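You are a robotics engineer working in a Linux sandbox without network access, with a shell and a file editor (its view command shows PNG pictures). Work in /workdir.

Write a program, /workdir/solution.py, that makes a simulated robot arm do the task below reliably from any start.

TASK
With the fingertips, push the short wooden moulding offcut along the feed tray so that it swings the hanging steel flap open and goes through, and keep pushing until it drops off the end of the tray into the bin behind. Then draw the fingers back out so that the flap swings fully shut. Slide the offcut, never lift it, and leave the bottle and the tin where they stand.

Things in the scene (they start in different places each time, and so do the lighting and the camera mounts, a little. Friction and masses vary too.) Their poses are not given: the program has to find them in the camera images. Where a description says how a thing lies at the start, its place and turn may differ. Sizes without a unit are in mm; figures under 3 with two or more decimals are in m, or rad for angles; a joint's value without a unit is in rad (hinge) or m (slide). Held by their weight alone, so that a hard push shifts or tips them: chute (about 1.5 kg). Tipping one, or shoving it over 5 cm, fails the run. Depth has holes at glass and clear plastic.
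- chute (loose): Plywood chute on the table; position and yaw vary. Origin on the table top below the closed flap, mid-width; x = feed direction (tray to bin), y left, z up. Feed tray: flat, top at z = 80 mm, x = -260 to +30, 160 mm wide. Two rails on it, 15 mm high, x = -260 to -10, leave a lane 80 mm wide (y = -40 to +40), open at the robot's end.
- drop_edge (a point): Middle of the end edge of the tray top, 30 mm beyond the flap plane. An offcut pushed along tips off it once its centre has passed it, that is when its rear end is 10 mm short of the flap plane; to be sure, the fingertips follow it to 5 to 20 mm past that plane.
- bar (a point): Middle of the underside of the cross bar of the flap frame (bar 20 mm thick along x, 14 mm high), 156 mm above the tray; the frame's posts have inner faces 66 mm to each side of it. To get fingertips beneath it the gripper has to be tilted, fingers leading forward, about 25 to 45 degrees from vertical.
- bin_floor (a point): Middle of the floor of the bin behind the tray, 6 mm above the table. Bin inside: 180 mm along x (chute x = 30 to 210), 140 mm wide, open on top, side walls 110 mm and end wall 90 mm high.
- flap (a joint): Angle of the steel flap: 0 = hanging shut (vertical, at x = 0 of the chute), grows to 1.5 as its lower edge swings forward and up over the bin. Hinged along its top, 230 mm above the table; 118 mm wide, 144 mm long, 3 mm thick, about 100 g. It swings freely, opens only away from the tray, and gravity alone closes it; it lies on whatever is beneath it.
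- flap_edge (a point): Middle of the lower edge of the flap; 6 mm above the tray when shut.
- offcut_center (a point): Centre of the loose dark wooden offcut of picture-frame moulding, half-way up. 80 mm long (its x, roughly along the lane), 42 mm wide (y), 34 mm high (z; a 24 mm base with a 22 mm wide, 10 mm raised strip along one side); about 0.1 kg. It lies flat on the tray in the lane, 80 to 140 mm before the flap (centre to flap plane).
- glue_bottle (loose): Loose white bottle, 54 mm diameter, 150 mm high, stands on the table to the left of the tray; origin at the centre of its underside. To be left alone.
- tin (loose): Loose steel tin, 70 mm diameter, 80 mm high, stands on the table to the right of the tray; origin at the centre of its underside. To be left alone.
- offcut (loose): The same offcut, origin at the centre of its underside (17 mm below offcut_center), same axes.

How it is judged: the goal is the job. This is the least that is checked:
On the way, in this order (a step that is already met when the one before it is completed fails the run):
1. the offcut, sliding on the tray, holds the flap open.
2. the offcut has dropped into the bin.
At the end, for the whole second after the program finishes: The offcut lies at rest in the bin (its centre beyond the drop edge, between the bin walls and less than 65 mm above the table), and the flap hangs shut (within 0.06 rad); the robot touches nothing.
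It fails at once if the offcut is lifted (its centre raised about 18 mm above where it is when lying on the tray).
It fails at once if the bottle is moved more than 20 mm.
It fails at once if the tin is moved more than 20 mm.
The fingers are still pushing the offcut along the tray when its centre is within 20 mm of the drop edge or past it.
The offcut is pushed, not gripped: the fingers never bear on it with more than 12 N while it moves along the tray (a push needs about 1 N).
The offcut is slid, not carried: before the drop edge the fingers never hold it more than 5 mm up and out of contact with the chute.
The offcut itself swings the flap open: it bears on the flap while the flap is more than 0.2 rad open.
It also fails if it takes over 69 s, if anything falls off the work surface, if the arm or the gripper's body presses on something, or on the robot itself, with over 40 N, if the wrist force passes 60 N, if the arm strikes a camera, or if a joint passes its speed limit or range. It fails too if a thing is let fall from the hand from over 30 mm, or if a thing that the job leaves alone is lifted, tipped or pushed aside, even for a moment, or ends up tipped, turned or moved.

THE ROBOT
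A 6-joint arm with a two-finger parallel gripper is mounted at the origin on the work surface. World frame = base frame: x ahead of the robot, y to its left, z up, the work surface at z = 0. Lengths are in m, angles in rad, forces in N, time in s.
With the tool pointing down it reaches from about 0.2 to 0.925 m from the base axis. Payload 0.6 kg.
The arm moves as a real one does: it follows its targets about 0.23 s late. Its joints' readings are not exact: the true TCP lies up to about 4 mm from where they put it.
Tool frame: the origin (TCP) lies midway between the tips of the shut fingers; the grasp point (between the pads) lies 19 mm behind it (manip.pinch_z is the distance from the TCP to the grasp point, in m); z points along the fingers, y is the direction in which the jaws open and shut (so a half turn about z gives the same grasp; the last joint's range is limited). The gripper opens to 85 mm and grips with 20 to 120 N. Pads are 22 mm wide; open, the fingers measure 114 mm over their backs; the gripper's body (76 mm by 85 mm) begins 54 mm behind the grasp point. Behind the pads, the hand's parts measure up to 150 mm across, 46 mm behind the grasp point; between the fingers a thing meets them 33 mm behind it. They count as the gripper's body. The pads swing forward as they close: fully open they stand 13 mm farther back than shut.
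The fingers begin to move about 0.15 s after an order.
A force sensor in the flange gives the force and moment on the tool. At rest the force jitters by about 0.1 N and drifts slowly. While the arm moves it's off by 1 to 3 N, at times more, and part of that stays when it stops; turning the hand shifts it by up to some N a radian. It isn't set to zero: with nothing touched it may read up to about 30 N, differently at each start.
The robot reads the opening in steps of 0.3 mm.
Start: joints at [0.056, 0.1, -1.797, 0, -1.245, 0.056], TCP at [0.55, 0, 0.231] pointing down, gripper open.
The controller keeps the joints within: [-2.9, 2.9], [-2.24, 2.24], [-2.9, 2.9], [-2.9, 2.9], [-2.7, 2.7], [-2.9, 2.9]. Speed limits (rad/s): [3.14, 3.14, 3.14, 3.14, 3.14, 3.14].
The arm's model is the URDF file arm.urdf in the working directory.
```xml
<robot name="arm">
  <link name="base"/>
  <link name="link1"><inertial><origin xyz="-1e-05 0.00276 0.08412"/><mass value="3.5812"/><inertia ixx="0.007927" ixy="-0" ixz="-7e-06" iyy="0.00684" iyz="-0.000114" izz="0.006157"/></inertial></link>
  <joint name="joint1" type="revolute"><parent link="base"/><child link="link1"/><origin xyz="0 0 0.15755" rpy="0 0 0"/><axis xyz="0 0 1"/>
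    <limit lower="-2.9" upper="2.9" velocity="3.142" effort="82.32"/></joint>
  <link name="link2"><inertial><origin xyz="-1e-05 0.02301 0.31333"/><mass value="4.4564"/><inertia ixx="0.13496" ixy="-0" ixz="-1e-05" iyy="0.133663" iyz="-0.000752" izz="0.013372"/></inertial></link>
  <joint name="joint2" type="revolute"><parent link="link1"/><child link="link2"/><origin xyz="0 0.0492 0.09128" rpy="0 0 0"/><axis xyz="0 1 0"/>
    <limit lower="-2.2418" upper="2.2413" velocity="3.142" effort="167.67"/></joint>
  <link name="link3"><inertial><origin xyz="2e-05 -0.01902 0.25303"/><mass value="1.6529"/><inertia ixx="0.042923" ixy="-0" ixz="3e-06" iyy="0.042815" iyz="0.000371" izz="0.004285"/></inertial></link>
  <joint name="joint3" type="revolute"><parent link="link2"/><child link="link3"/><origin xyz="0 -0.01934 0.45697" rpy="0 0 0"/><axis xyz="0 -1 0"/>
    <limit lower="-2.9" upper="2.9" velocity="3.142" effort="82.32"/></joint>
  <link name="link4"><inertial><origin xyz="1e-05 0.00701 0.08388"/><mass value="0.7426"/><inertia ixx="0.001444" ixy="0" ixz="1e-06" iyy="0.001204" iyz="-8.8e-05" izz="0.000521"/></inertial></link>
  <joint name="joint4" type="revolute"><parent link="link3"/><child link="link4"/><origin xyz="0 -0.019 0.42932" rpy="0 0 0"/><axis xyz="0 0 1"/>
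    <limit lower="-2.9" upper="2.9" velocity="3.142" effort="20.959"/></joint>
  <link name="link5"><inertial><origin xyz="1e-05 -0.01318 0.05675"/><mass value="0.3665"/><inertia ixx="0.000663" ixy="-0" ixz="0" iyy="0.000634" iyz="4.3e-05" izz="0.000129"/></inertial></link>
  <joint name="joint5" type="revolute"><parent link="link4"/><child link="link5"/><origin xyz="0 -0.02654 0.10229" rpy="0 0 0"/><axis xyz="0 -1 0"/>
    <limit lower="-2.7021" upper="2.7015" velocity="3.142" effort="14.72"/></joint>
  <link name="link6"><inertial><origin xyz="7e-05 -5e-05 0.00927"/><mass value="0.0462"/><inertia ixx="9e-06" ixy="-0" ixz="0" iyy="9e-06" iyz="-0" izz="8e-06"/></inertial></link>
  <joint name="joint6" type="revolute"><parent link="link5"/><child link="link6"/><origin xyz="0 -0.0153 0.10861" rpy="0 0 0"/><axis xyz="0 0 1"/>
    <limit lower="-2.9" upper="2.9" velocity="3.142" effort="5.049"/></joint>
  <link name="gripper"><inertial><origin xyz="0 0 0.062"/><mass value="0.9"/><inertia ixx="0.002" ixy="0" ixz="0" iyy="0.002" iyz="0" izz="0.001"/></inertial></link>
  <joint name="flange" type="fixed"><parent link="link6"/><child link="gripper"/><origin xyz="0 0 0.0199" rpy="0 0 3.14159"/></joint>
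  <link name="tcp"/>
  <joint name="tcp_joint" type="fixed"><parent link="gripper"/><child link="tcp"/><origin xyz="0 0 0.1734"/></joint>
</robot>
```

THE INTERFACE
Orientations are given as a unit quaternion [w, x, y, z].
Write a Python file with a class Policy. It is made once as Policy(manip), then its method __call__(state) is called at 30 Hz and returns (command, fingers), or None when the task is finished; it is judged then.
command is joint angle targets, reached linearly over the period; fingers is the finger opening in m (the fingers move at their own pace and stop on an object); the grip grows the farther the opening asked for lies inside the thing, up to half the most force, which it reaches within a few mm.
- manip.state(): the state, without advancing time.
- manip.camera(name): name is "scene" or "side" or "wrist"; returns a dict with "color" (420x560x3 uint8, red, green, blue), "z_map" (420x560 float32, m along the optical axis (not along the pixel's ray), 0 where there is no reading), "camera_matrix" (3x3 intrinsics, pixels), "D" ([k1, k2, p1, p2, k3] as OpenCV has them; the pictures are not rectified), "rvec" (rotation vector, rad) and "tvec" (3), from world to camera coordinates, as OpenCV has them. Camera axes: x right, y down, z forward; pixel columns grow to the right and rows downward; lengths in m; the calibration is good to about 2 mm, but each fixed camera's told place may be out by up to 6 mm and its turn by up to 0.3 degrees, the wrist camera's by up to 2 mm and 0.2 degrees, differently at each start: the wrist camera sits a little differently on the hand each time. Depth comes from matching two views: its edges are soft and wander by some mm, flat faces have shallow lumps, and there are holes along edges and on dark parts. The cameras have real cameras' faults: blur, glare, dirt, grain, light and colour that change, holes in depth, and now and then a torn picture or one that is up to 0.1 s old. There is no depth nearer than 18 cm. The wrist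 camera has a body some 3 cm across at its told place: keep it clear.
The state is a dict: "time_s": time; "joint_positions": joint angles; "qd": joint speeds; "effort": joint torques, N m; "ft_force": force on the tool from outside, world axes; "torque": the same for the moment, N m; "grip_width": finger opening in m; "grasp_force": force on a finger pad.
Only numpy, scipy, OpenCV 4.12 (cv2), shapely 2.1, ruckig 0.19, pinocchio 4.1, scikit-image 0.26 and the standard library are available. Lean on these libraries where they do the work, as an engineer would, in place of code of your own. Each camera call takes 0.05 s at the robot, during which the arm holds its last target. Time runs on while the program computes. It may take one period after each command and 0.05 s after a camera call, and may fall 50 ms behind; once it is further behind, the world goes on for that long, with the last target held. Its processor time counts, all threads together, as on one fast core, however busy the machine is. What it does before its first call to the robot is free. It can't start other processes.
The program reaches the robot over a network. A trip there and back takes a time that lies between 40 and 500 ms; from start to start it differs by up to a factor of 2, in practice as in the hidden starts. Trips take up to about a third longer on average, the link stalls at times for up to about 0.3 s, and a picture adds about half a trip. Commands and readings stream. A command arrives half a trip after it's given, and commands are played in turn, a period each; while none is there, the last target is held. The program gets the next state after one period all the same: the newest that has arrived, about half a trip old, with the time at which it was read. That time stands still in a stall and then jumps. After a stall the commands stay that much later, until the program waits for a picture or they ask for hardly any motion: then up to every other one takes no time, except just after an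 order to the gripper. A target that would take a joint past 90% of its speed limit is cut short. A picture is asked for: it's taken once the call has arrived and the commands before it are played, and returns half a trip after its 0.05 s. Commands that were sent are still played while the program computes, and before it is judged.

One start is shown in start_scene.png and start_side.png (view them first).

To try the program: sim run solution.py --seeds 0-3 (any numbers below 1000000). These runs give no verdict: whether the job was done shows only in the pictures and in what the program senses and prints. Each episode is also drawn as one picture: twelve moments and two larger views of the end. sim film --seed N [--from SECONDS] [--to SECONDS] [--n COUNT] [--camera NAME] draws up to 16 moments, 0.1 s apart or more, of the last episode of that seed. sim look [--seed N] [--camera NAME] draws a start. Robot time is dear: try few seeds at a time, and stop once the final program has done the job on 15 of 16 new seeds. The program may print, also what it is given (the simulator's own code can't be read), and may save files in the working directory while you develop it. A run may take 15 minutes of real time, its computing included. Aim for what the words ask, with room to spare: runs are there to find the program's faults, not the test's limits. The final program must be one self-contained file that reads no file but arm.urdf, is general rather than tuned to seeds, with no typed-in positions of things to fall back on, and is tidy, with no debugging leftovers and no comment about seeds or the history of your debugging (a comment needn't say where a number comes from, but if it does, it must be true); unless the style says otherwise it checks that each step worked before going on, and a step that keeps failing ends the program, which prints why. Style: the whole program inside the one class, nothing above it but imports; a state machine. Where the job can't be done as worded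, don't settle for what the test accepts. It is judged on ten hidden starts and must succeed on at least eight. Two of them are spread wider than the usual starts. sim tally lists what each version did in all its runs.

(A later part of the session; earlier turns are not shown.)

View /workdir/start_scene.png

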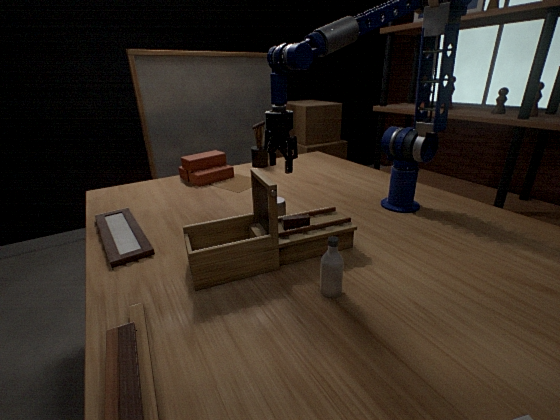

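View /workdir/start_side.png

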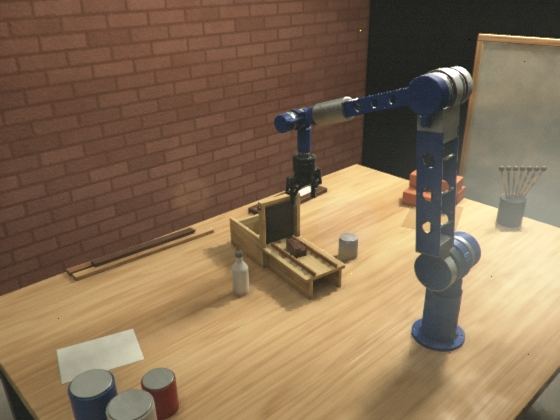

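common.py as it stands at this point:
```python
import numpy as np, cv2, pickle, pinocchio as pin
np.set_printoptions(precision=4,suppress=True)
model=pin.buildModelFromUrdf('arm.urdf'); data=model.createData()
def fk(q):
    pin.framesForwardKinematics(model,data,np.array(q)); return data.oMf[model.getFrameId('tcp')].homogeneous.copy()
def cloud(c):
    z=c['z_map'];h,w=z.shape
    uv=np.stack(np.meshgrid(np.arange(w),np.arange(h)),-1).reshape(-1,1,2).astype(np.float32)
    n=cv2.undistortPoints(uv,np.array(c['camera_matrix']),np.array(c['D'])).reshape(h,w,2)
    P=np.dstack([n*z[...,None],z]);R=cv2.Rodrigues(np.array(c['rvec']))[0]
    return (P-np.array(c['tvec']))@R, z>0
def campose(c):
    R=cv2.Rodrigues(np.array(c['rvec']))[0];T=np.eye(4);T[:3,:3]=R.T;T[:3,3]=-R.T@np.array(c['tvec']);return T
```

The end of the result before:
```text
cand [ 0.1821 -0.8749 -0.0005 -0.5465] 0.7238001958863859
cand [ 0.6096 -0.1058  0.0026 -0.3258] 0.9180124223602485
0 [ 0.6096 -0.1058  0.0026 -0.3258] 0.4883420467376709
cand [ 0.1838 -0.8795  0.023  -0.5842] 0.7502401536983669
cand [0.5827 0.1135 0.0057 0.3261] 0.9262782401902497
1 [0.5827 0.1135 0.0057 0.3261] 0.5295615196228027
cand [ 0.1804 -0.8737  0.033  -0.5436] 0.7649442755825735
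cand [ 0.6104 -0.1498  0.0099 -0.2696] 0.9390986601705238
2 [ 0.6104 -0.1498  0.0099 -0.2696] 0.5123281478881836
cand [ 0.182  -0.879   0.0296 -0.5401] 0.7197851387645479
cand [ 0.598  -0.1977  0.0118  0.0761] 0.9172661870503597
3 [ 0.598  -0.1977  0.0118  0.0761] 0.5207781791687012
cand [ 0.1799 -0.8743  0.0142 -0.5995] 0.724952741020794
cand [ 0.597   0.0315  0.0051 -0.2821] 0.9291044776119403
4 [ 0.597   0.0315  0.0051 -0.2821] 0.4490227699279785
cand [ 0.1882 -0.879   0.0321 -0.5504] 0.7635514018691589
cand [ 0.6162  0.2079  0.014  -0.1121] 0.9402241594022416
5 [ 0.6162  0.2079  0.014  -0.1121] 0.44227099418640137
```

```bash
cd /workdir; sim run base.py --seeds 0-1; cat > v2.py <<'E'
from common import *
import glob,base
p=base.Policy(None)
for j,f in enumerate(sorted(glob.glob('data/w_*'))):
    d=pickle.load(open(f,'rb'));rows=[]
    for k in 'abcd':
        c=d[k][0];P,ok=cloud(c)
        Q=P[ok];L=p.local(Q,d['ch']);Q=Q[(abs(L[:,0])<.28)&(abs(L[:,1])<.1)&(Q[:,2]>.03)&(Q[:,2]<.27)]
        print(k,d['ch'],p.fit(Q,d['ch'],(.006,.002),2000))
        h=cv2.applyColorMap(np.clip((P[...,2]-.04)*2800,1,255).astype(np.uint8),cv2.COLORMAP_TURBO);h[~ok]=255
        rows.append(np.vstack([c['color'][...,::-1],h]))
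    cv2.imwrite(f'{"ab"[j]}.png',np.hstack(rows))
E
python3 v2.py
```

View /workdir/a.png

View /workdir/b.png

```text
seed 0: ran (21.17 s, 0.25 s of it while the program computed)
  peaks (forces smoothed over 0.04 s; joint_speed as a share of its limit): {'wrist_N': 0.3, 'joint_speed': 0.31}
  printed:
    cand [ 1.82055153e-01 -8.74947911e-01 -4.82131133e-04 -5.46507644e-01] 0.7238001958863859
    cand [ 0.60961561 -0.10576104  0.00256352 -0.32582903] 0.9180124223602485
    [ 4.28909557e-06  8.43777324e-07  9.67553750e-08 -7.06735164e-05
     -1.60278166e-06  4.77053353e-06]
    [-1.40229282e-06 -4.89194166e-07 -5.50753259e-07 -2.75237199e-06
     -8.94569348e-07  9.86713737e-07]
    [ 1.10555043e-07  1.49954727e-06 -2.00719506e-06 -1.43175388e-06
      2.52083779e-06 -3.06194021e-06]
    [ 6.55602354e-06  9.04406202e-07  1.09926062e-06 -1.68940506e-05
      2.62254853e-06  2.25440488e-08]
    data/w_462934.pkl
seed 1: ran (21.34 s, 0.19 s of it while the program computed)
  peaks (forces smoothed over 0.04 s; joint_speed as a share of its limit): {'wrist_N': 0.3, 'joint_speed': 0.32}
  printed:
    cand [ 0.18377518 -0.87951859  0.02301729 -0.5841886 ] 0.7502401536983669
    cand [0.58269714 0.11348711 0.00570392 0.32611673] 0.9262782401902497
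    [-5.32844674e-06 -2.27126570e-07 -4.12456266e-07 -6.94177775e-05
      2.87598782e-07 -4.32218162e-06]
    [ 3.12609684e-07  1.21236937e-06 -2.50886169e-06  5.12175394e-07
      3.07149273e-07 -1.36394598e-06]
    [-9.88834919e-07  6.21313925e-07 -1.36534505e-06  1.27104854e-06
      1.71336155e-06 -1.41195269e-06]
    [-5.81567571e-07  6.02644004e-07  6.47506723e-07  1.63923087e-05
      6.30799717e-06  4.92091994e-07]
    data/w_501861.pkl
seed 0 drawn, picture: /workdir/pics/film_8_0.png
seed 1 drawn, picture: /workdir/pics/film_8_1.png
2 run
a [ 0.6096 -0.1058  0.0026 -0.3258] (array([ 0.6091, -0.1014,  0.0011, -0.3315]), np.float64(0.9331337325349301))
b [ 0.6096 -0.1058  0.0026 -0.3258] (array([ 0.6083, -0.1039,  0.0011, -0.3354]), np.float64(0.9316860465116279))
c [ 0.6096 -0.1058  0.0026 -0.3258] (array([ 0.6082, -0.1048,  0.0005, -0.336 ]), np.float64(0.9152376286134248))
d [ 0.6096 -0.1058  0.0026 -0.3258] (array([ 0.6093, -0.1023,  0.0028, -0.3302]), np.float64(0.9336665152203544))
a [0.5827 0.1135 0.0057 0.3261] (array([0.5791, 0.1202, 0.0008, 0.3172]), np.float64(0.9334975369458128))
b [0.5827 0.1135 0.0057 0.3261] (array([0.5791, 0.1179, 0.0012, 0.3149]), np.float64(0.9131293188548865))
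c [0.5827 0.1135 0.0057 0.3261] (array([0.579 , 0.1172, 0.0014, 0.3149]), np.float64(0.9105367793240556))
d [0.5827 0.1135 0.0057 0.3261] (array([0.5809, 0.115 , 0.0006, 0.3039]), np.float64(0.8997148288973384))
```

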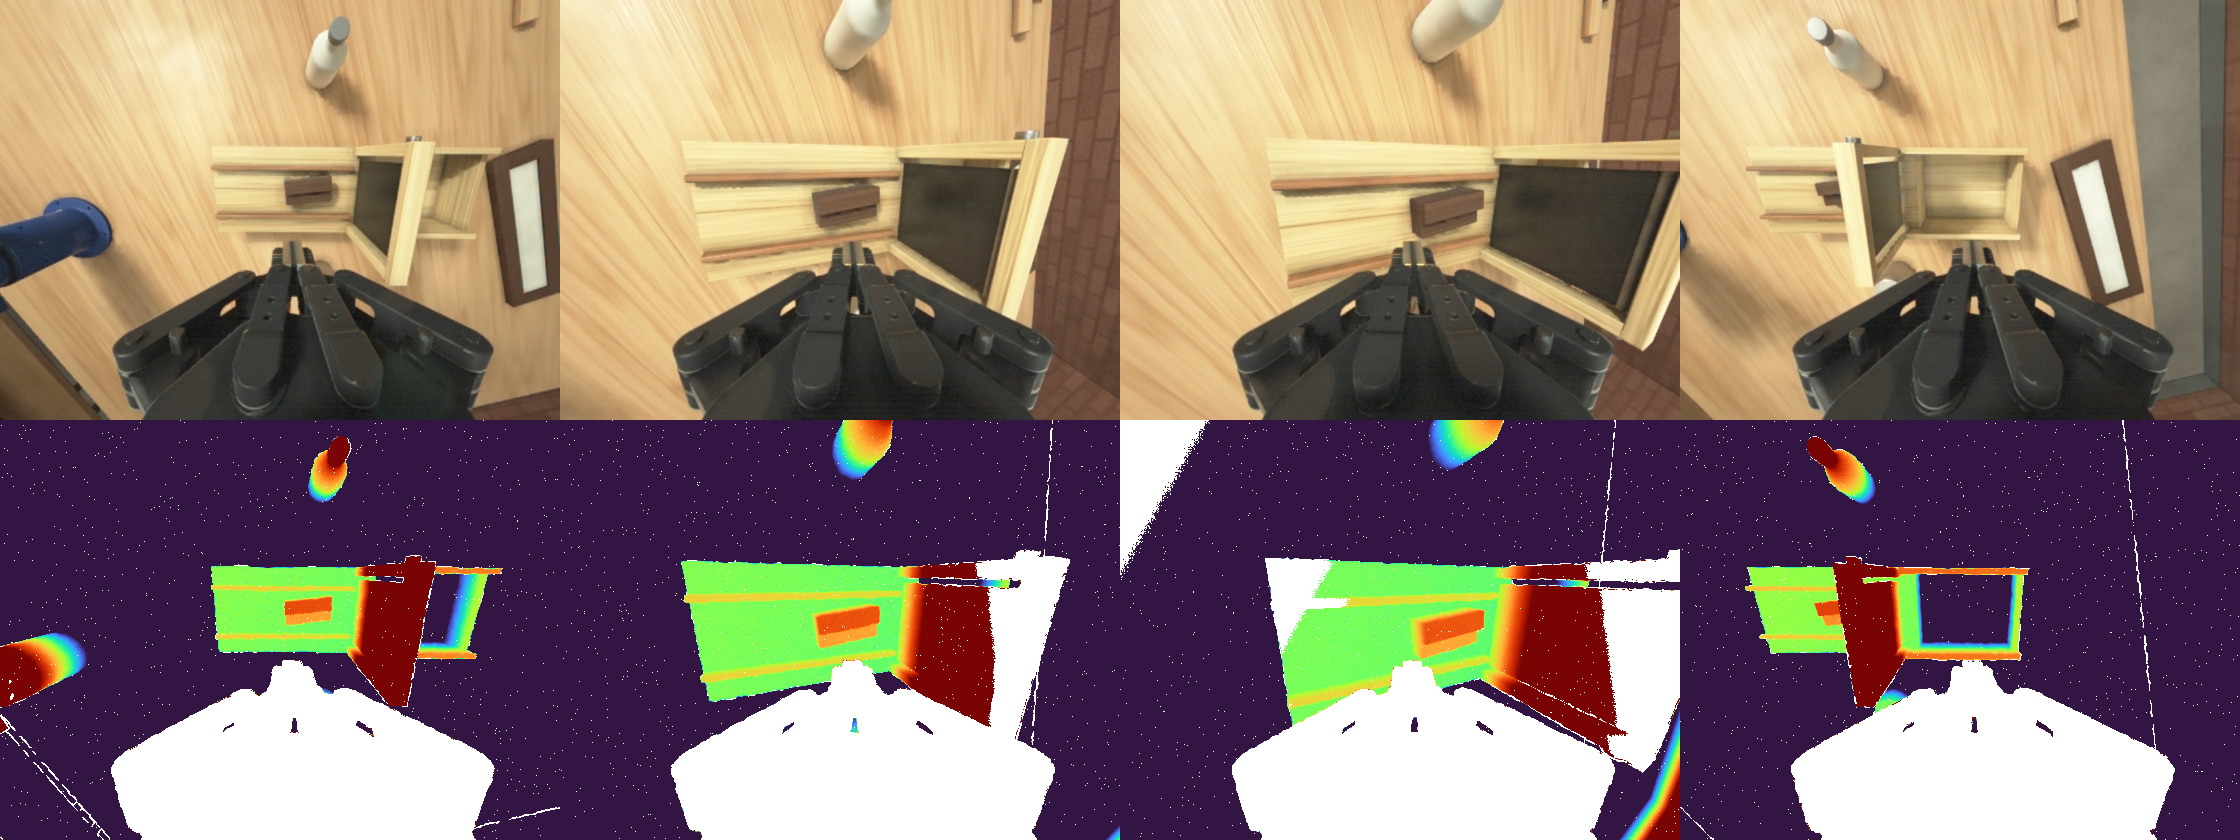

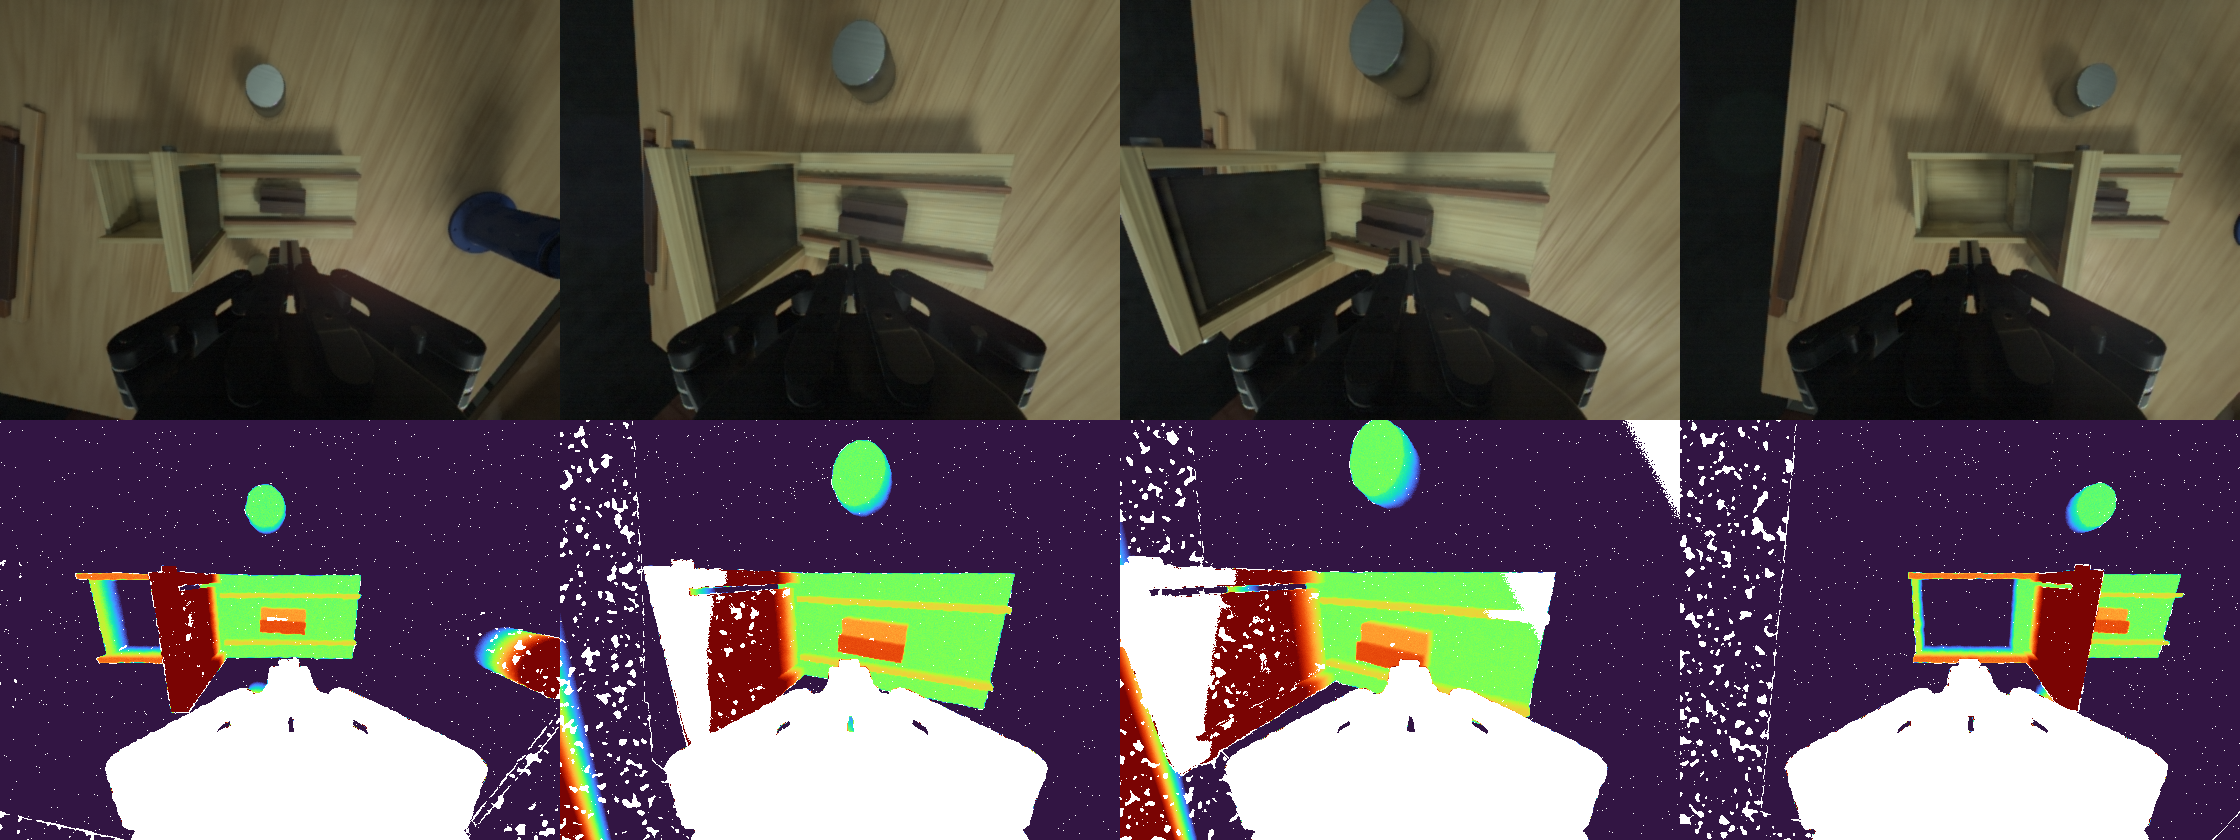

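```bash
cd /workdir; cat > v3.py <<'E'
from common import *
import glob,base
p=base.Policy(None);rows=[]
for f in sorted(glob.glob('data/w_*')):
    d=pickle.load(open(f,'rb'));Ls=[]
    for k in 'abd':
        Q=p.cloud(d[k][0]);L=p.local(Q,d['ch']);Q=Q[(abs(L[:,0])<.28)&(abs(L[:,1])<.1)&(Q[:,2]<.27)]
        Ls.append(p.local(Q,p.fit(Q[Q[:,2]>.03],d['ch'],(.006,.002),2000)[0]))
    L=np.vstack(Ls);r=[]
    for ax,oth,lo,hi,w in ((1,0,-.25,-.03,.1),(1,0,-.015,.015,.1),(1,0,.04,.2,.1),(0,1,-.03,.03,.28)):
        im=np.full((540,int(w*4000),3),255,np.uint8);Q=L[(L[:,oth]>lo)&(L[:,oth]<hi)]
        im[np.clip((530-Q[:,2]*2000).astype(int),0,539),np.clip(((Q[:,ax]+w)*2000).astype(int),0,im.shape[1]-1)]=0
        for b in p.CHUTE:
            if b[2*oth]<hi and b[2*oth+1]>lo: cv2.rectangle(im,(int((b[2*ax]+w)*2000),int(530-b[4]*2000)),(int((b[2*ax+1]+w)*2000),int(530-b[5]*2000)),(0,0,255))
        r.append(im)
    rows.append(np.hstack(r))
cv2.imwrite('a.png',np.vstack(rows))
E
python3 v3.py
```

View /workdir/a.png

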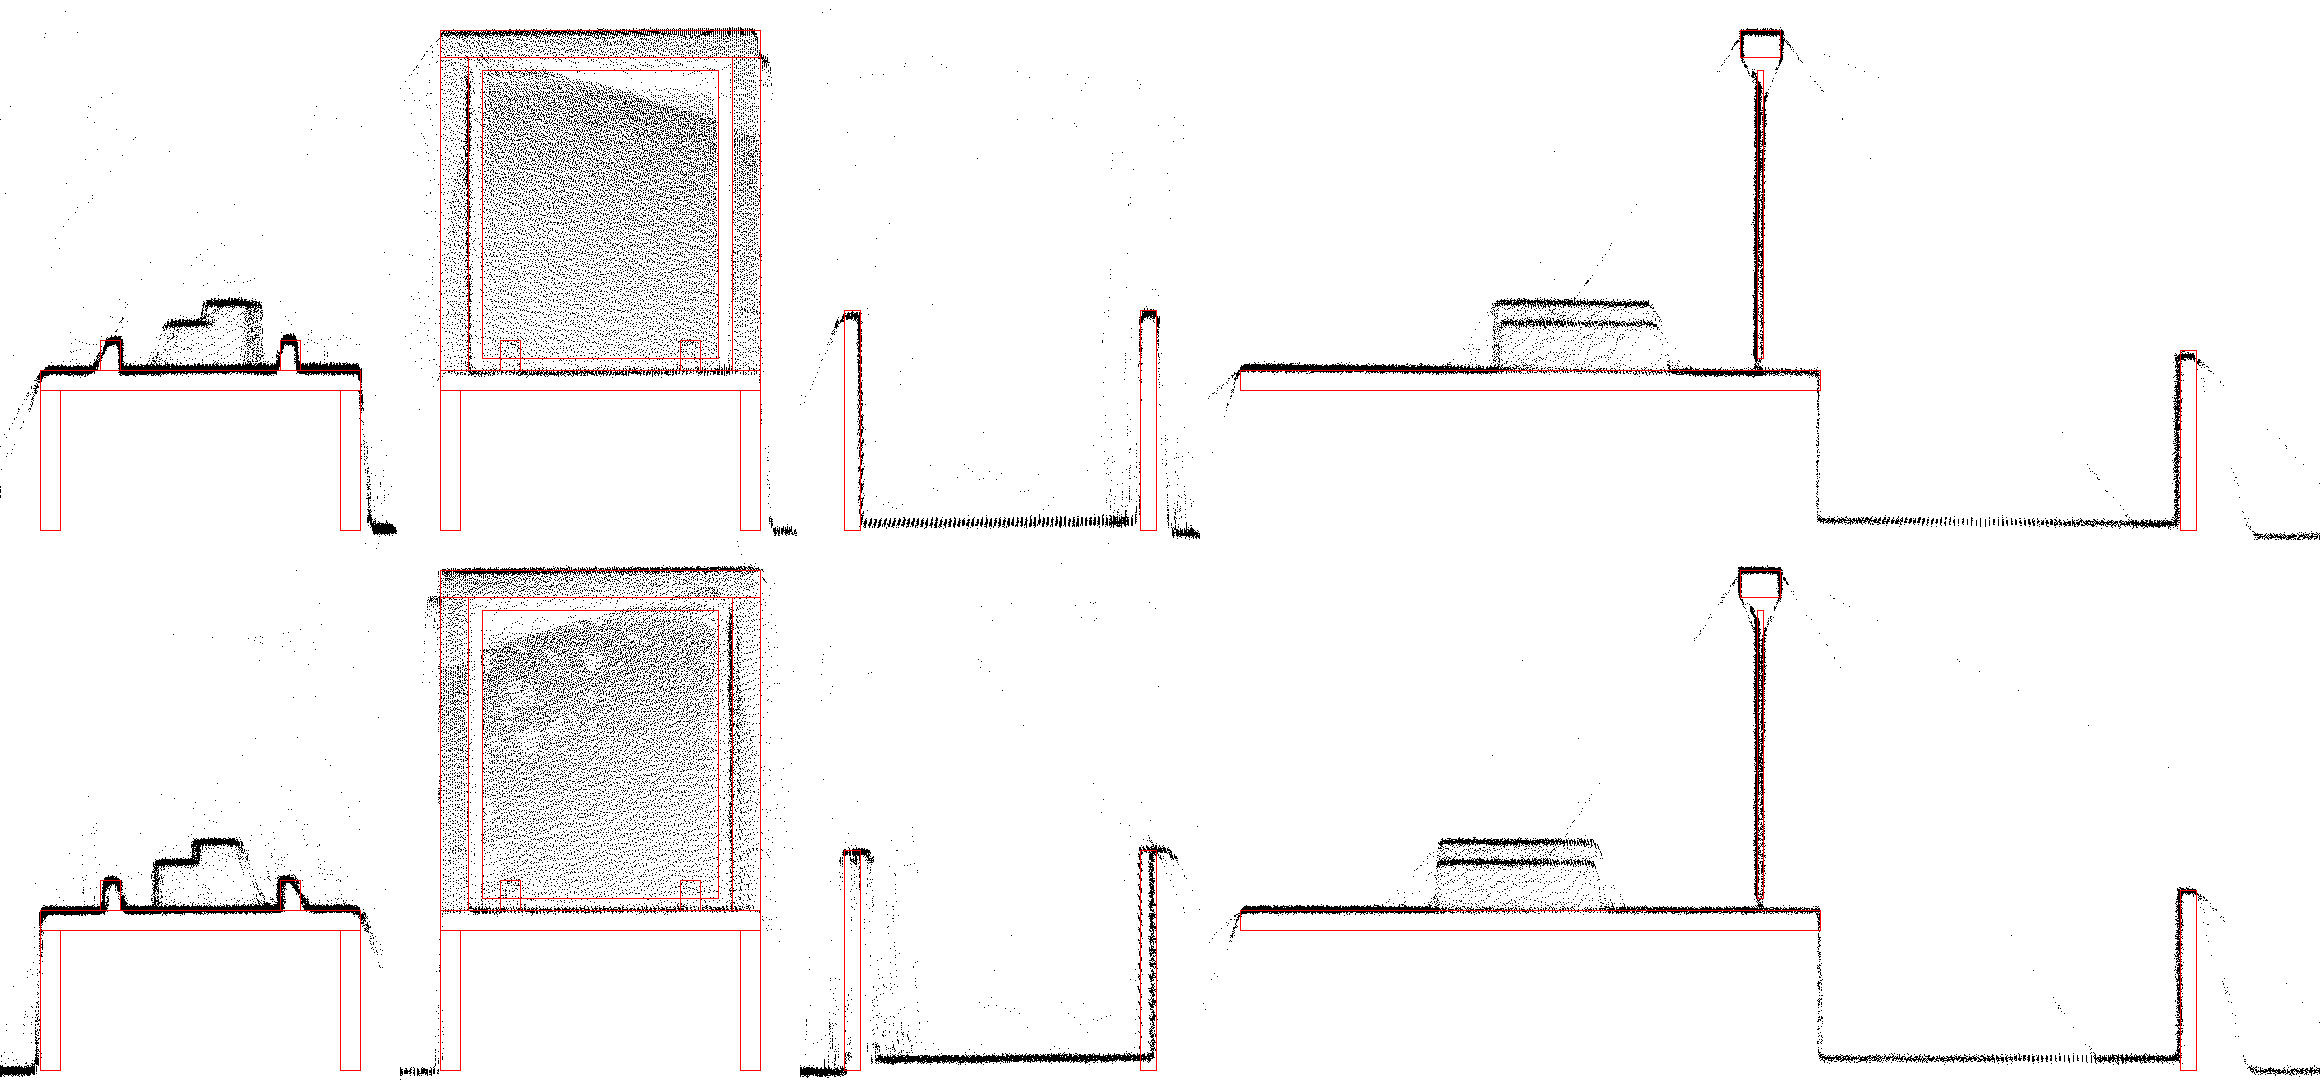

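```bash
cd /workdir; cat > solution.py <<'E'
from collections import Counter, deque

import cv2
import numpy as np
import pinocchio as pin
import ruckig
from scipy import ndimage
from scipy.interpolate import make_interp_spline
from scipy.optimize import least_squares
from scipy.spatial.transform import Rotation


class Policy:
    """Pushes the offcut through the flap into the bin with the shut fingertips.

    States: survey -> aim -> lower -> push -> withdraw -> check_tray -> check_bin.
    A state runs once the arm is at rest. It checks the step before it, queues its own
    motion and returns the next state, or None to finish. Units are m, rad, s and N.

    The hand is rolled a quarter turn, which puts the wrist camera beside the lane:
    facing forward, the camera would meet the cross bar.
    """

    class Retry(Exception):
        """A check failed, and a fresh look may put it right."""

    class Abort(Exception):
        """The job cannot go on."""

    # The chute's boards in its own frame: x, y and z ranges, written in mm.
    BOARDS = 1e-3 * np.array([
        [[-260, 30], [-80, 80], [0, 80]],       # tray
        [[-260, -10], [40, 48], [80, 95]],      # rails
        [[-260, -10], [-48, -40], [80, 95]],
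        [[-10, 10], [66, 80], [80, 236]],       # posts
        [[-10, 10], [-80, -66], [80, 236]],
        [[-10, 10], [-80, 80], [236, 250]],     # cross bar
        [[30, 218], [70, 78], [0, 110]],        # bin walls
        [[30, 218], [-78, -70], [0, 110]],
        [[210, 218], [-70, 70], [0, 90]],
    ])
    SHUT_FLAP = 1e-3 * np.array([[[-1.5, 1.5], [-59, 59], [86, 230]]])
    TRAY_Z = 0.080
    HINGE_Z = 0.230
    SHUT_ANGLE = 0.05

    # Places of the TCP in the chute's frame.
    VIEW_X, VIEW_Z = -0.130, 0.210
    BIN_X = 0.120
    TRAVEL_Z = 0.310                # clears the cross bar
    PUSH_Z = TRAY_Z + 0.013
    PUSH_END_X = 0.010              # the leading edge of the fingertips is about 5 mm ahead
    CLEAR_X = -0.090                # the whole hand is clear of the flap and its frame
    RUN_UP = 0.028
    MAX_OFF_CENTRE = 0.016          # keeps the fingers off the rails

    # The hand is steep near the base, to spare the elbow's range, and flatter at the bar.
    TILT_X = (-0.160, -0.050)
    TILT = np.radians([25, 35])

    PERIOD = 1 / 30
    TRAVEL_SPEED, NEAR_SPEED, PUSH_SPEED = 0.25, 0.06, 0.035
    JOINT_SPEED = 1.2
    JOINT_MARGIN = 0.03
    FORCE_LIMIT = 7.0
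    SETTLE_TIME = 3.0
    MAX_LOOKS = 4
    MAX_PUSHES = 3
    LAST_PUSH_TIME = 42.0

    def __init__(self, manip):
        self.manip = manip
        self.model = pin.buildModelFromUrdf("arm.urdf")
        self.data = self.model.createData()
        self.tcp = self.model.getFrameId("tcp")

        self.reading = manip.state()
        self.command = np.array(self.reading["joint_positions"])
        self.fingers = self.reading["grip_width"]
        self.next_state = self.survey
        self.queue = deque()                # (joint targets, finger opening), one per period
        self.forces = deque(maxlen=5)
        self.force_zero = None              # set while a motion is guarded by force
        self.waited = 0.0
        self.failures = Counter()
        self.pushes = 0

        self.chute = None                   # x, y, z, yaw in the world
        self.roll = None
        self.push_start = None              # x, y in the chute's frame

    def __call__(self, state):
        self.reading = state
        self.forces.append(state["ft_force"])
        try:
            if self.blocked():
                print("The hand met an unexpected force: backing out.")
                self.queue.clear()
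                self.next_state = self.withdraw
                self.advance()
            elif not self.queue and self.arrived():
                self.advance()
        except self.Abort as reason:
            print(f"Stopped in {self.next_state.__name__}: {reason}.")
            return None
        if self.next_state is None:
            return None
        if self.queue:
            self.command, self.fingers = self.queue.popleft()
        return self.command, self.fingers

    def advance(self):
        """Runs the state that is due; it stays due if it asks for another look."""
        self.force_zero = None
        self.waited = 0.0
        try:
            self.next_state = self.next_state()
        except self.Retry as reason:
            self.failures[self.next_state] += 1
            if self.failures[self.next_state] >= self.MAX_LOOKS:
                raise self.Abort(reason) from None
            print(f"Looking again: {reason}.")

    def arrived(self):
        error = np.abs(self.reading["joint_positions"] - self.command).max()
        self.waited += self.PERIOD
        if self.waited > self.SETTLE_TIME:
            raise self.Abort(f"the arm stays {error:.3f} rad from its target")
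        return error < 1e-3

    def guard(self):
        """Watches the wrist force until the next state begins."""
        self.force_zero = np.median(self.forces, axis=0)

    def blocked(self):
        if self.force_zero is None:
            return False
        return np.linalg.norm(np.median(self.forces, axis=0) - self.force_zero) > self.FORCE_LIMIT

    # ---- States ----

    def survey(self):
        """Finds the chute with the fixed cameras and brings the hand over the tray."""
        self.chute = self.find_chute()
        bearing = np.arctan2(self.chute[1], self.chute[0])
        self.roll = np.copysign(np.pi / 2, self.chute[3] - bearing)   # unwinds the last joint
        raised = self.forward(self.command)
        raised.translation[2] = self.TRAVEL_Z
        self.move([raised], self.TRAVEL_SPEED, self.fingers)
        self.move([self.overhead(self.VIEW_X)], self.TRAVEL_SPEED)
        self.move([self.leaning(self.VIEW_X, 0, self.VIEW_Z)], self.TRAVEL_SPEED)
        return self.aim

    def aim(self):
        """Measures chute and offcut twice from the wrist and hovers behind the offcut."""
        if self.pushes >= self.MAX_PUSHES or self.reading["time_s"] > self.LAST_PUSH_TIME:
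            raise self.Abort(f"out of tries or time after {self.pushes} pushes")
        looks = []
        for _ in range(2):
            rear = self.offcut_rear(self.look())
            if rear is None:
                raise self.Retry("no offcut is seen in the lane")
            looks.append(np.r_[self.chute, rear])
        if np.any(np.ptp(looks, axis=0) > [0.003, 0.003, 0.002, 0.02, 0.005, 0.005]):
            raise self.Retry("two wrist pictures disagree")
        self.chute, (x, y) = np.split(np.mean(looks, axis=0), [4])
        self.push_start = (min(x - self.RUN_UP, self.CLEAR_X),
                           np.clip(y, -self.MAX_OFF_CENTRE, self.MAX_OFF_CENTRE))
        self.move([self.leaning(*self.push_start, self.TRAY_Z + 0.06)], self.TRAVEL_SPEED)
        return self.lower

    def lower(self):
        """Brings the fingertips down into the lane, without touching the tray."""
        if self.reading["grip_width"] > 0.003:
            raise self.Abort("the fingers did not shut")
        self.pushes += 1
        self.guard()
        self.move([self.leaning(*self.push_start, self.PUSH_Z)], self.NEAR_SPEED)
        return self.push

    def push(self):
        """Slides the offcut through the flap and over the edge."""
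        x, y = self.push_start
        self.guard()
        self.move(self.along_lane(x, self.PUSH_END_X, y, self.PUSH_Z), self.PUSH_SPEED)
        return self.withdraw

    def withdraw(self):
        """Backs out slowly, letting the flap down, and rises to look at the tray."""
        x, y, z = self.to_chute(self.forward(self.command).translation, self.chute)
        back = min(x, self.CLEAR_X)
        if x > back:
            self.move(self.along_lane(x, back, y, z), self.NEAR_SPEED)
        self.move([self.leaning(back, y, self.VIEW_Z)], self.TRAVEL_SPEED)
        self.move([self.leaning(self.VIEW_X, 0, self.VIEW_Z)], self.TRAVEL_SPEED)
        return self.check_tray

    def check_tray(self):
        """Checks that the lane is empty and the flap shut, then goes over the bin."""
        points = self.look()
        if self.offcut_rear(points) is not None:
            print("The offcut is still on the tray.")
            return self.aim
        angle = self.flap_angle(points)
        if abs(angle) > self.SHUT_ANGLE:
            raise self.Retry(f"the flap stands {angle:.2f} rad open")
        self.move([self.overhead(self.VIEW_X)], self.TRAVEL_SPEED)
        aside = np.copysign(0.04, self.roll)    # brings the camera between the bin's walls
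        self.move([self.overhead(self.BIN_X, aside)], self.TRAVEL_SPEED)
        return self.check_bin

    def check_bin(self):
        """Checks that the offcut lies in the bin."""
        inside = self.crop(self.look(), (0.036, 0.204), (-0.064, 0.064), (0.020, 0.100))
        if not self.clusters(inside, cell=0.005, least=100):
            raise self.Retry("no offcut is seen in the bin")
        print("Done: the offcut lies in the bin and the flap hangs shut.")
        return None

    # ---- Seeing ----

    def cloud(self, name):
        """Takes a picture; returns its points and the camera's place, in the world."""
        shot = self.manip.camera(name)
        rows, cols = np.nonzero(shot["z_map"] > 0)
        if not len(rows):
            raise self.Retry(f"the {name} camera gives no depth")
        rays = cv2.undistortPoints(np.c_[cols, rows].astype(np.float32)[:, None],
                                   np.array(shot["camera_matrix"]), np.array(shot["D"]))[:, 0]
        points = np.c_[rays, np.ones(len(rays))] * shot["z_map"][rows, cols, None]
        turn = Rotation.from_rotvec(shot["rvec"]).as_matrix()
        eye = -np.array(shot["tvec"]) @ turn
        return points @ turn + eye, eye

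    def find_chute(self):
        """Tries the chute's model on every tall thing as wide as the flap's frame."""
        clouds, eyes = zip(*(self.cloud(name) for name in ("scene", "side")))
        points = self.crop(np.vstack(clouds), (-1.2, 1.2), (-1.2, 1.2), (0.030, 0.225))
        boxes = np.vstack([self.BOARDS, self.SHUT_FLAP])
        best, best_score = None, 0.6
        for frame in self.clusters(points[points[:, 2] > 0.175], cell=0.02, least=40):
            centre = frame[:, :2].mean(axis=0)
            variances, axes = np.linalg.eigh(np.cov(frame[:, :2].T))
            if not 0.025 < np.sqrt(variances[1]) < 0.08:
                continue
            feed = axes[:, 0] * np.sign(axes[:, 0] @ centre)    # the tray faces the robot
            guess = np.r_[centre, 0, np.arctan2(feed[1], feed[0])]
            pose, share, matched = self.fit(points, eyes, boxes, guess, (0.015, 0.005), 800)
            stretches, _ = np.histogram(matched[:, 0], bins=12, range=(-0.26, 0.22))
            score = share * np.mean(stretches >= 3)
            if score > best_score:
                best, best_score = pose, score
        if best is None:
            raise self.Retry("the fixed cameras do not show the chute")
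        best[2] = 0     # it stands on the table
        return best

    def look(self):
        """Refits the chute in a wrist picture; returns the points in the chute's frame."""
        points, eye = self.cloud("wrist")
        pose, share, _ = self.fit(points, [eye], self.BOARDS, self.chute, (0.006, 0.002), 2000)
        if share < 0.45:
            raise self.Retry("the wrist picture does not match the chute")
        self.chute = pose
        return self.to_chute(points, pose)

    def fit(self, points, eyes, boxes, pose, scales, count):
        """Fits the chute's pose to about `count` points near it, at ever finer scales.

        Returns the pose, the share of the points that lie on the boxes, and those points.
        """
        near = self.within(self.to_chute(points, pose), (-0.28, 0.24), (-0.11, 0.11), (0.03, 0.27))
        points = points[near][::max(1, near.sum() // count)]
        if len(points) < 100:
            return pose, 0.0, points[:0]
        faces = self.facing(boxes, self.to_chute(np.array(eyes), pose))

        def distances(pose):
            local = self.to_chute(points, pose)[:, None]
            nearest = np.clip(local, faces[..., 0], faces[..., 1])
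            return np.linalg.norm(local - nearest, axis=2).min(axis=1)

        for scale in scales:
            pose = least_squares(distances, pose, loss="arctan", f_scale=scale,
                                 x_scale=[1, 1, 1, 5], max_nfev=20).x
        matched = distances(pose) < 2 * scales[-1]
        return pose, matched.mean(), self.to_chute(points[matched], pose)

    def offcut_rear(self, points):
        """x of the offcut's rear end and y of its rear half; None if the lane is empty."""
        end = -0.008 if self.flap_angle(points) < 0.35 else 0.030    # stops short of the flap
        top = self.crop(points, (-0.27, end), (-0.037, 0.037),
                        (self.TRAY_Z + 0.019, self.TRAY_Z + 0.045))
        found = self.clusters(top, cell=0.004, least=150)
        if not found:
            return None
        offcut = max(found, key=len)
        rear = np.percentile(offcut[:, 0], 1)
        return rear, np.percentile(offcut[offcut[:, 0] < rear + 0.04, 1], [3, 97]).mean()

    def flap_angle(self, points):
        """The flap's angle, from its face on the tray's side."""
        face = self.crop(points, (-0.02, 0.13), (-0.045, 0.045), (0.125, 0.175))
        if len(face) < 50:
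            raise self.Retry("the flap is not seen")
        ahead = face[:, 0] - self.SHUT_FLAP[0, 0, 0]
        return np.median(np.arctan2(ahead, self.HINGE_Z - face[:, 2]))

    @staticmethod
    def facing(boxes, eyes):
        """The faces of the boxes that are turned towards an eye, as flat boxes."""
        faces = []
        for index, axis, side in np.ndindex(boxes.shape):
            level = boxes[index, axis, side]
            if np.any((eyes[:, axis] > level) == side):
                faces.append(boxes[index].copy())
                faces[-1][axis] = level
        return np.array(faces)

    @staticmethod
    def clusters(points, cell, least):
        """Groups of at least `least` points that are dense and connected seen from above."""
        if len(points) < least:
            return []
        cells = ((points[:, :2] - points[:, :2].min(axis=0)) / cell).astype(int)
        counts = np.zeros(cells.max(axis=0) + 1)
        np.add.at(counts, tuple(cells.T), 1)
        image, number = ndimage.label(counts >= 3, np.ones((3, 3)))
        labels = image[tuple(cells.T)]
        groups = (points[labels == label] for label in range(1, number + 1))
        return [group for group in groups if len(group) >= least]

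    @staticmethod
    def within(points, *ranges):
        low, high = np.transpose(ranges)
        return np.all((points > low) & (points < high), axis=1)

    @classmethod
    def crop(cls, points, *ranges):
        return points[cls.within(points, *ranges)]

    @staticmethod
    def to_chute(points, pose):
        return (points - pose[:3]) @ pin.rpy.rpyToMatrix(0, 0, pose[3])

    # ---- Moving ----

    def hand_pose(self, place, tilt):
        """World pose of the tool at a place in the chute's frame, fingers leading by `tilt`."""
        chute = pin.SE3(pin.rpy.rpyToMatrix(0, 0, self.chute[3]), self.chute[:3])
        turn = Rotation.from_euler("YXZ", [-tilt, np.pi, self.roll]).as_matrix()
        return chute * pin.SE3(turn, np.array(place, dtype=float))

    def overhead(self, x, y=0):
        return self.hand_pose((x, y, self.TRAVEL_Z), 0)

    def leaning(self, x, y, z):
        return self.hand_pose((x, y, z), np.interp(x, self.TILT_X, self.TILT))

    def along_lane(self, start, end, y, z):
        return [self.leaning(x, y, z) for x in np.linspace(start, end, 11)[1:]]

    def forward(self, q):
        pin.framesForwardKinematics(self.model, self.data, q)
        return self.data.oMf[self.tcp].copy()

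    def inverse(self, pose, q):
        """Joint angles near `q` that put the tool at `pose`."""
        for _ in range(50):
            error = pin.log6(self.forward(q).actInv(pose)).vector
            if np.linalg.norm(error) < 1e-5:
                break
            jacobian = pin.computeFrameJacobian(self.model, self.data, q, self.tcp)
            q = q + jacobian.T @ np.linalg.solve(jacobian @ jacobian.T + 1e-6 * np.eye(6), error)
        else:
            raise self.Abort("the path leaves the arm's reach")
        if np.any(np.abs(q) > self.model.upperPositionLimit - self.JOINT_MARGIN):
            raise self.Abort("the path leaves a joint's range")
        return q

    def move(self, poses, speed, fingers=0.0):
        """Queues a motion in straight lines through `poses`, from rest to rest."""
        path = [self.queue[-1][0] if self.queue else self.command]
        times = [0.0]       # at full speed
        for goal in poses:
            start = self.forward(path[-1])
            shift = goal.translation - start.translation
            turn = pin.log3(start.rotation.T @ goal.rotation)
            length = np.linalg.norm(shift)
            steps = 1 + int(max(length / 0.005, np.linalg.norm(turn) / 0.03))
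            for part in np.arange(1, steps + 1) / steps:
                pose = pin.SE3(start.rotation @ pin.exp3(part * turn),
                               start.translation + part * shift)
                path.append(self.inverse(pose, path[-1]))
                swing = np.abs(path[-1] - path[-2]).max()
                times.append(times[-1] + max(length / steps / speed, swing / self.JOINT_SPEED, 1e-4))
        targets = make_interp_spline(times, path, k=1)(self.ease(times[-1]))
        self.queue.extend((target, fingers) for target in targets)

    def ease(self, duration):
        """Progress from 0 to `duration`, period by period, with a smooth start and stop."""
        limits = ruckig.InputParameter(1)
        limits.current_position, limits.target_position = [0.0], [duration]
        limits.max_velocity, limits.max_acceleration, limits.max_jerk = [1.0], [3.0], [15.0]
        profile = ruckig.Trajectory(1)
        ruckig.Ruckig(1).calculate(limits, profile)
        ticks = np.linspace(0, profile.duration, int(profile.duration / self.PERIOD) + 2)[1:]
        return [profile.at_time(tick)[0][0] for tick in ticks]
E
cat > off.py <<'E'
from common import *
import solution,glob,time
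class M:
    def state(s): return dict(joint_positions=np.array([0.056, 0.1, -1.797, 0, -1.245, 0.056]),grip_width=.085,time_s=0)
    def camera(s,n): return s.d[n]
m=M();p=solution.Policy(m)
f0=p.fit
def fit(*a):
    r=f0(*a);print('    fit',r[0],round(r[1],2),np.mean(np.histogram(r[2][:,0],12,(-.26,.22))[0]>=3).round(2));return r
p.fit=fit
for i in range(6):
    m.d=pickle.load(open(f'data/s{i}.pkl','rb'));t=time.time();print(i,p.find_chute(),time.time()-t)
rng=np.random.default_rng(0)
for f in sorted(glob.glob('data/w_*')):
    d=pickle.load(open(f,'rb'))
    for k in 'bbd':
        for c in d[k]:
            m.d={'wrist':c};p.chute=d['ch']*[1,1,0,1]+rng.uniform(-1,1,4)*[.012,.012,.004,.04];t=time.time();L=p.look()
            print(k,p.offcut_rear(L),p.flap_angle(L),[len(x) for x in p.clusters(p.crop(L,(0.036, 0.204), (-0.064, 0.064), (0.020, 0.100)),.005,10)],time.time()-t)
E
python3 off.py
```

```text
    fit [ 0.0278  0.0353 -0.0381  0.9581] 0.54 0.25
    fit [ 0.1803 -0.8725 -0.0148 -0.6242] 0.6 0.25
    fit [ 0.6127 -0.1069  0.0026 -0.3281] 0.8 1.0
0 [ 0.6127 -0.1069  0.     -0.3281] 1.3162572383880615
    fit [ 0.0287  0.0305 -0.0354  0.881 ] 0.52 0.25
    fit [ 0.1826 -0.8793  0.0255 -0.6924] 0.64 0.33
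    fit [ 0.5829  0.1139 -0.004   0.3183] 0.91 1.0
1 [0.5829 0.1139 0.     0.3183] 1.190303087234497
    fit [-0.0045  0.0602 -0.0381  0.9143] 0.57 0.25
    fit [ 0.1788 -0.8722  0.0269 -0.6422] 0.67 0.33
    fit [ 0.6128 -0.1509  0.0014 -0.2722] 0.87 1.0
2 [ 0.6128 -0.1509  0.     -0.2722] 1.3667588233947754
    fit [ 0.0305  0.0312 -0.0371  0.8741] 0.56 0.25
    fit [ 0.188  -0.8817  0.0293 -0.4627] 0.61 0.25
    fit [ 0.5984 -0.1994  0.0056  0.0801] 0.87 1.0
3 [ 0.5984 -0.1994  0.      0.0801] 1.5701911449432373
    fit [ 0.002   0.0549 -0.0365  0.8333] 0.54 0.25
    fit [ 0.1779 -0.8721  0.0132 -0.6539] 0.61 0.25
    fit [ 0.5971  0.0316  0.004  -0.2848] 0.82 1.0
4 [ 0.5971  0.0316  0.     -0.2848] 1.4242746829986572
    fit [ 0.0285  0.0334 -0.0403  0.8619] 0.55 0.25
    fit [ 0.1845 -0.8822  0.0326 -0.6579] 0.64 0.42
    fit [ 0.6167  0.2068  0.003  -0.144 ] 0.89 1.0
5 [ 0.6167  0.2068  0.     -0.144 ] 1.4218769073486328
    fit [ 0.6082 -0.1037  0.001  -0.3371] 0.67 0.67
b (np.float64(-0.1324682774207879), np.float64(0.0051364496139661075)) 0.0020184074326997604 [25, 18] 0.28986525535583496
    fit [ 0.6083 -0.1036  0.001  -0.3358] 0.66 0.67
b (np.float64(-0.1327614718395564), np.float64(0.005099268097397659)) 0.0018421335353011646 [25, 15] 0.3867957592010498
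    fit [ 0.6084 -0.1035  0.001  -0.3351] 0.66 0.67
b (np.float64(-0.13283054427351074), np.float64(0.005152229319144259)) 0.0013114927892490667 [26, 14] 0.3149240016937256
    fit [ 0.6083 -0.1037  0.001  -0.3366] 0.66 0.67
b (np.float64(-0.1325000847311248), np.float64(0.005178484306784856)) 0.0015104179485384657 [25, 18] 0.3070087432861328
    fit [ 0.6082 -0.1037  0.0011 -0.3366] 0.66 0.67
b (np.float64(-0.13272054911488276), np.float64(0.005108500943724844)) 0.0025087326563461698 [16, 14] 0.31720542907714844
    fit [ 0.6082 -0.1037  0.0011 -0.3363] 0.66 0.67
b (np.float64(-0.1327475789778153), np.float64(0.005155716724155756)) 0.0025701707662387696 [27, 16] 0.32553863525390625
    fit [ 0.6093 -0.102   0.0027 -0.3324] 0.79 0.92
d (np.float64(-0.1297264061171773), np.float64(0.0040506455644713415)) 0.038165720414748236 [] 0.33527112007141113
    fit [ 0.6092 -0.1021  0.0027 -0.3319] 0.79 0.92
d (np.float64(-0.1309841375222636), np.float64(0.0042584044622544625)) 0.035987707382070064 [] 0.3266465663909912
    fit [ 0.6093 -0.1021  0.0027 -0.3325] 0.78 0.92
d (np.float64(-0.12933171815977604), np.float64(0.004246235804816653)) 0.03676982495230921 [] 0.31328368186950684
    fit [0.5794 0.1176 0.0012 0.3142] 0.66 0.67
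b (np.float64(-0.16082556459844952), np.float64(-0.0009319556719665952)) -0.001515964437103093 [19, 11] 0.286440372467041
    fit [0.5792 0.1176 0.0012 0.3147] 0.66 0.75
b (np.float64(-0.16048680876099536), np.float64(-0.0010230245700725126)) 0.0005828475278441458 [12] 0.2608475685119629
    fit [0.5794 0.1178 0.0012 0.3155] 0.66 0.67
b (np.float64(-0.16080635167346485), np.float64(-0.001245769216454454)) -0.002447660499452509 [18] 0.29708218574523926
    fit [0.5792 0.1176 0.0012 0.3141] 0.66 0.75
b (np.float64(-0.16071937512762774), np.float64(-0.0009797832565670017)) -0.00018539763330585265 [19, 11] 0.3422849178314209
    fit [0.5793 0.1176 0.0012 0.3138] 0.66 0.75
b (np.float64(-0.16055380641314962), np.float64(-0.0011476542370318175)) -0.00033348211779282483 [12, 10] 0.4317617416381836
    fit [0.5794 0.1178 0.0012 0.315 ] 0.66 0.67
b (np.float64(-0.16080462115240715), np.float64(-0.0013219185361565428)) -0.002393429131419437 [18] 0.2974989414215088
    fit [0.5794 0.1188 0.0005 0.32  ] 0.76 0.92
d (np.float64(-0.15898596576878568), np.float64(-0.0003093519926433159)) 0.03507260774290205 [] 0.3200345039367676
    fit [0.5794 0.1188 0.0005 0.3197] 0.76 0.92
d (np.float64(-0.1589261879165207), np.float64(-0.000439420667230718)) 0.03791030292519739 [] 0.34503674507141113
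    fit [0.5795 0.1188 0.0005 0.3197] 0.75 1.0
d (np.float64(-0.15854873469034247), np.float64(-0.0003203947099129807)) 0.03491992881637233 [] 0.2792785167694092
```

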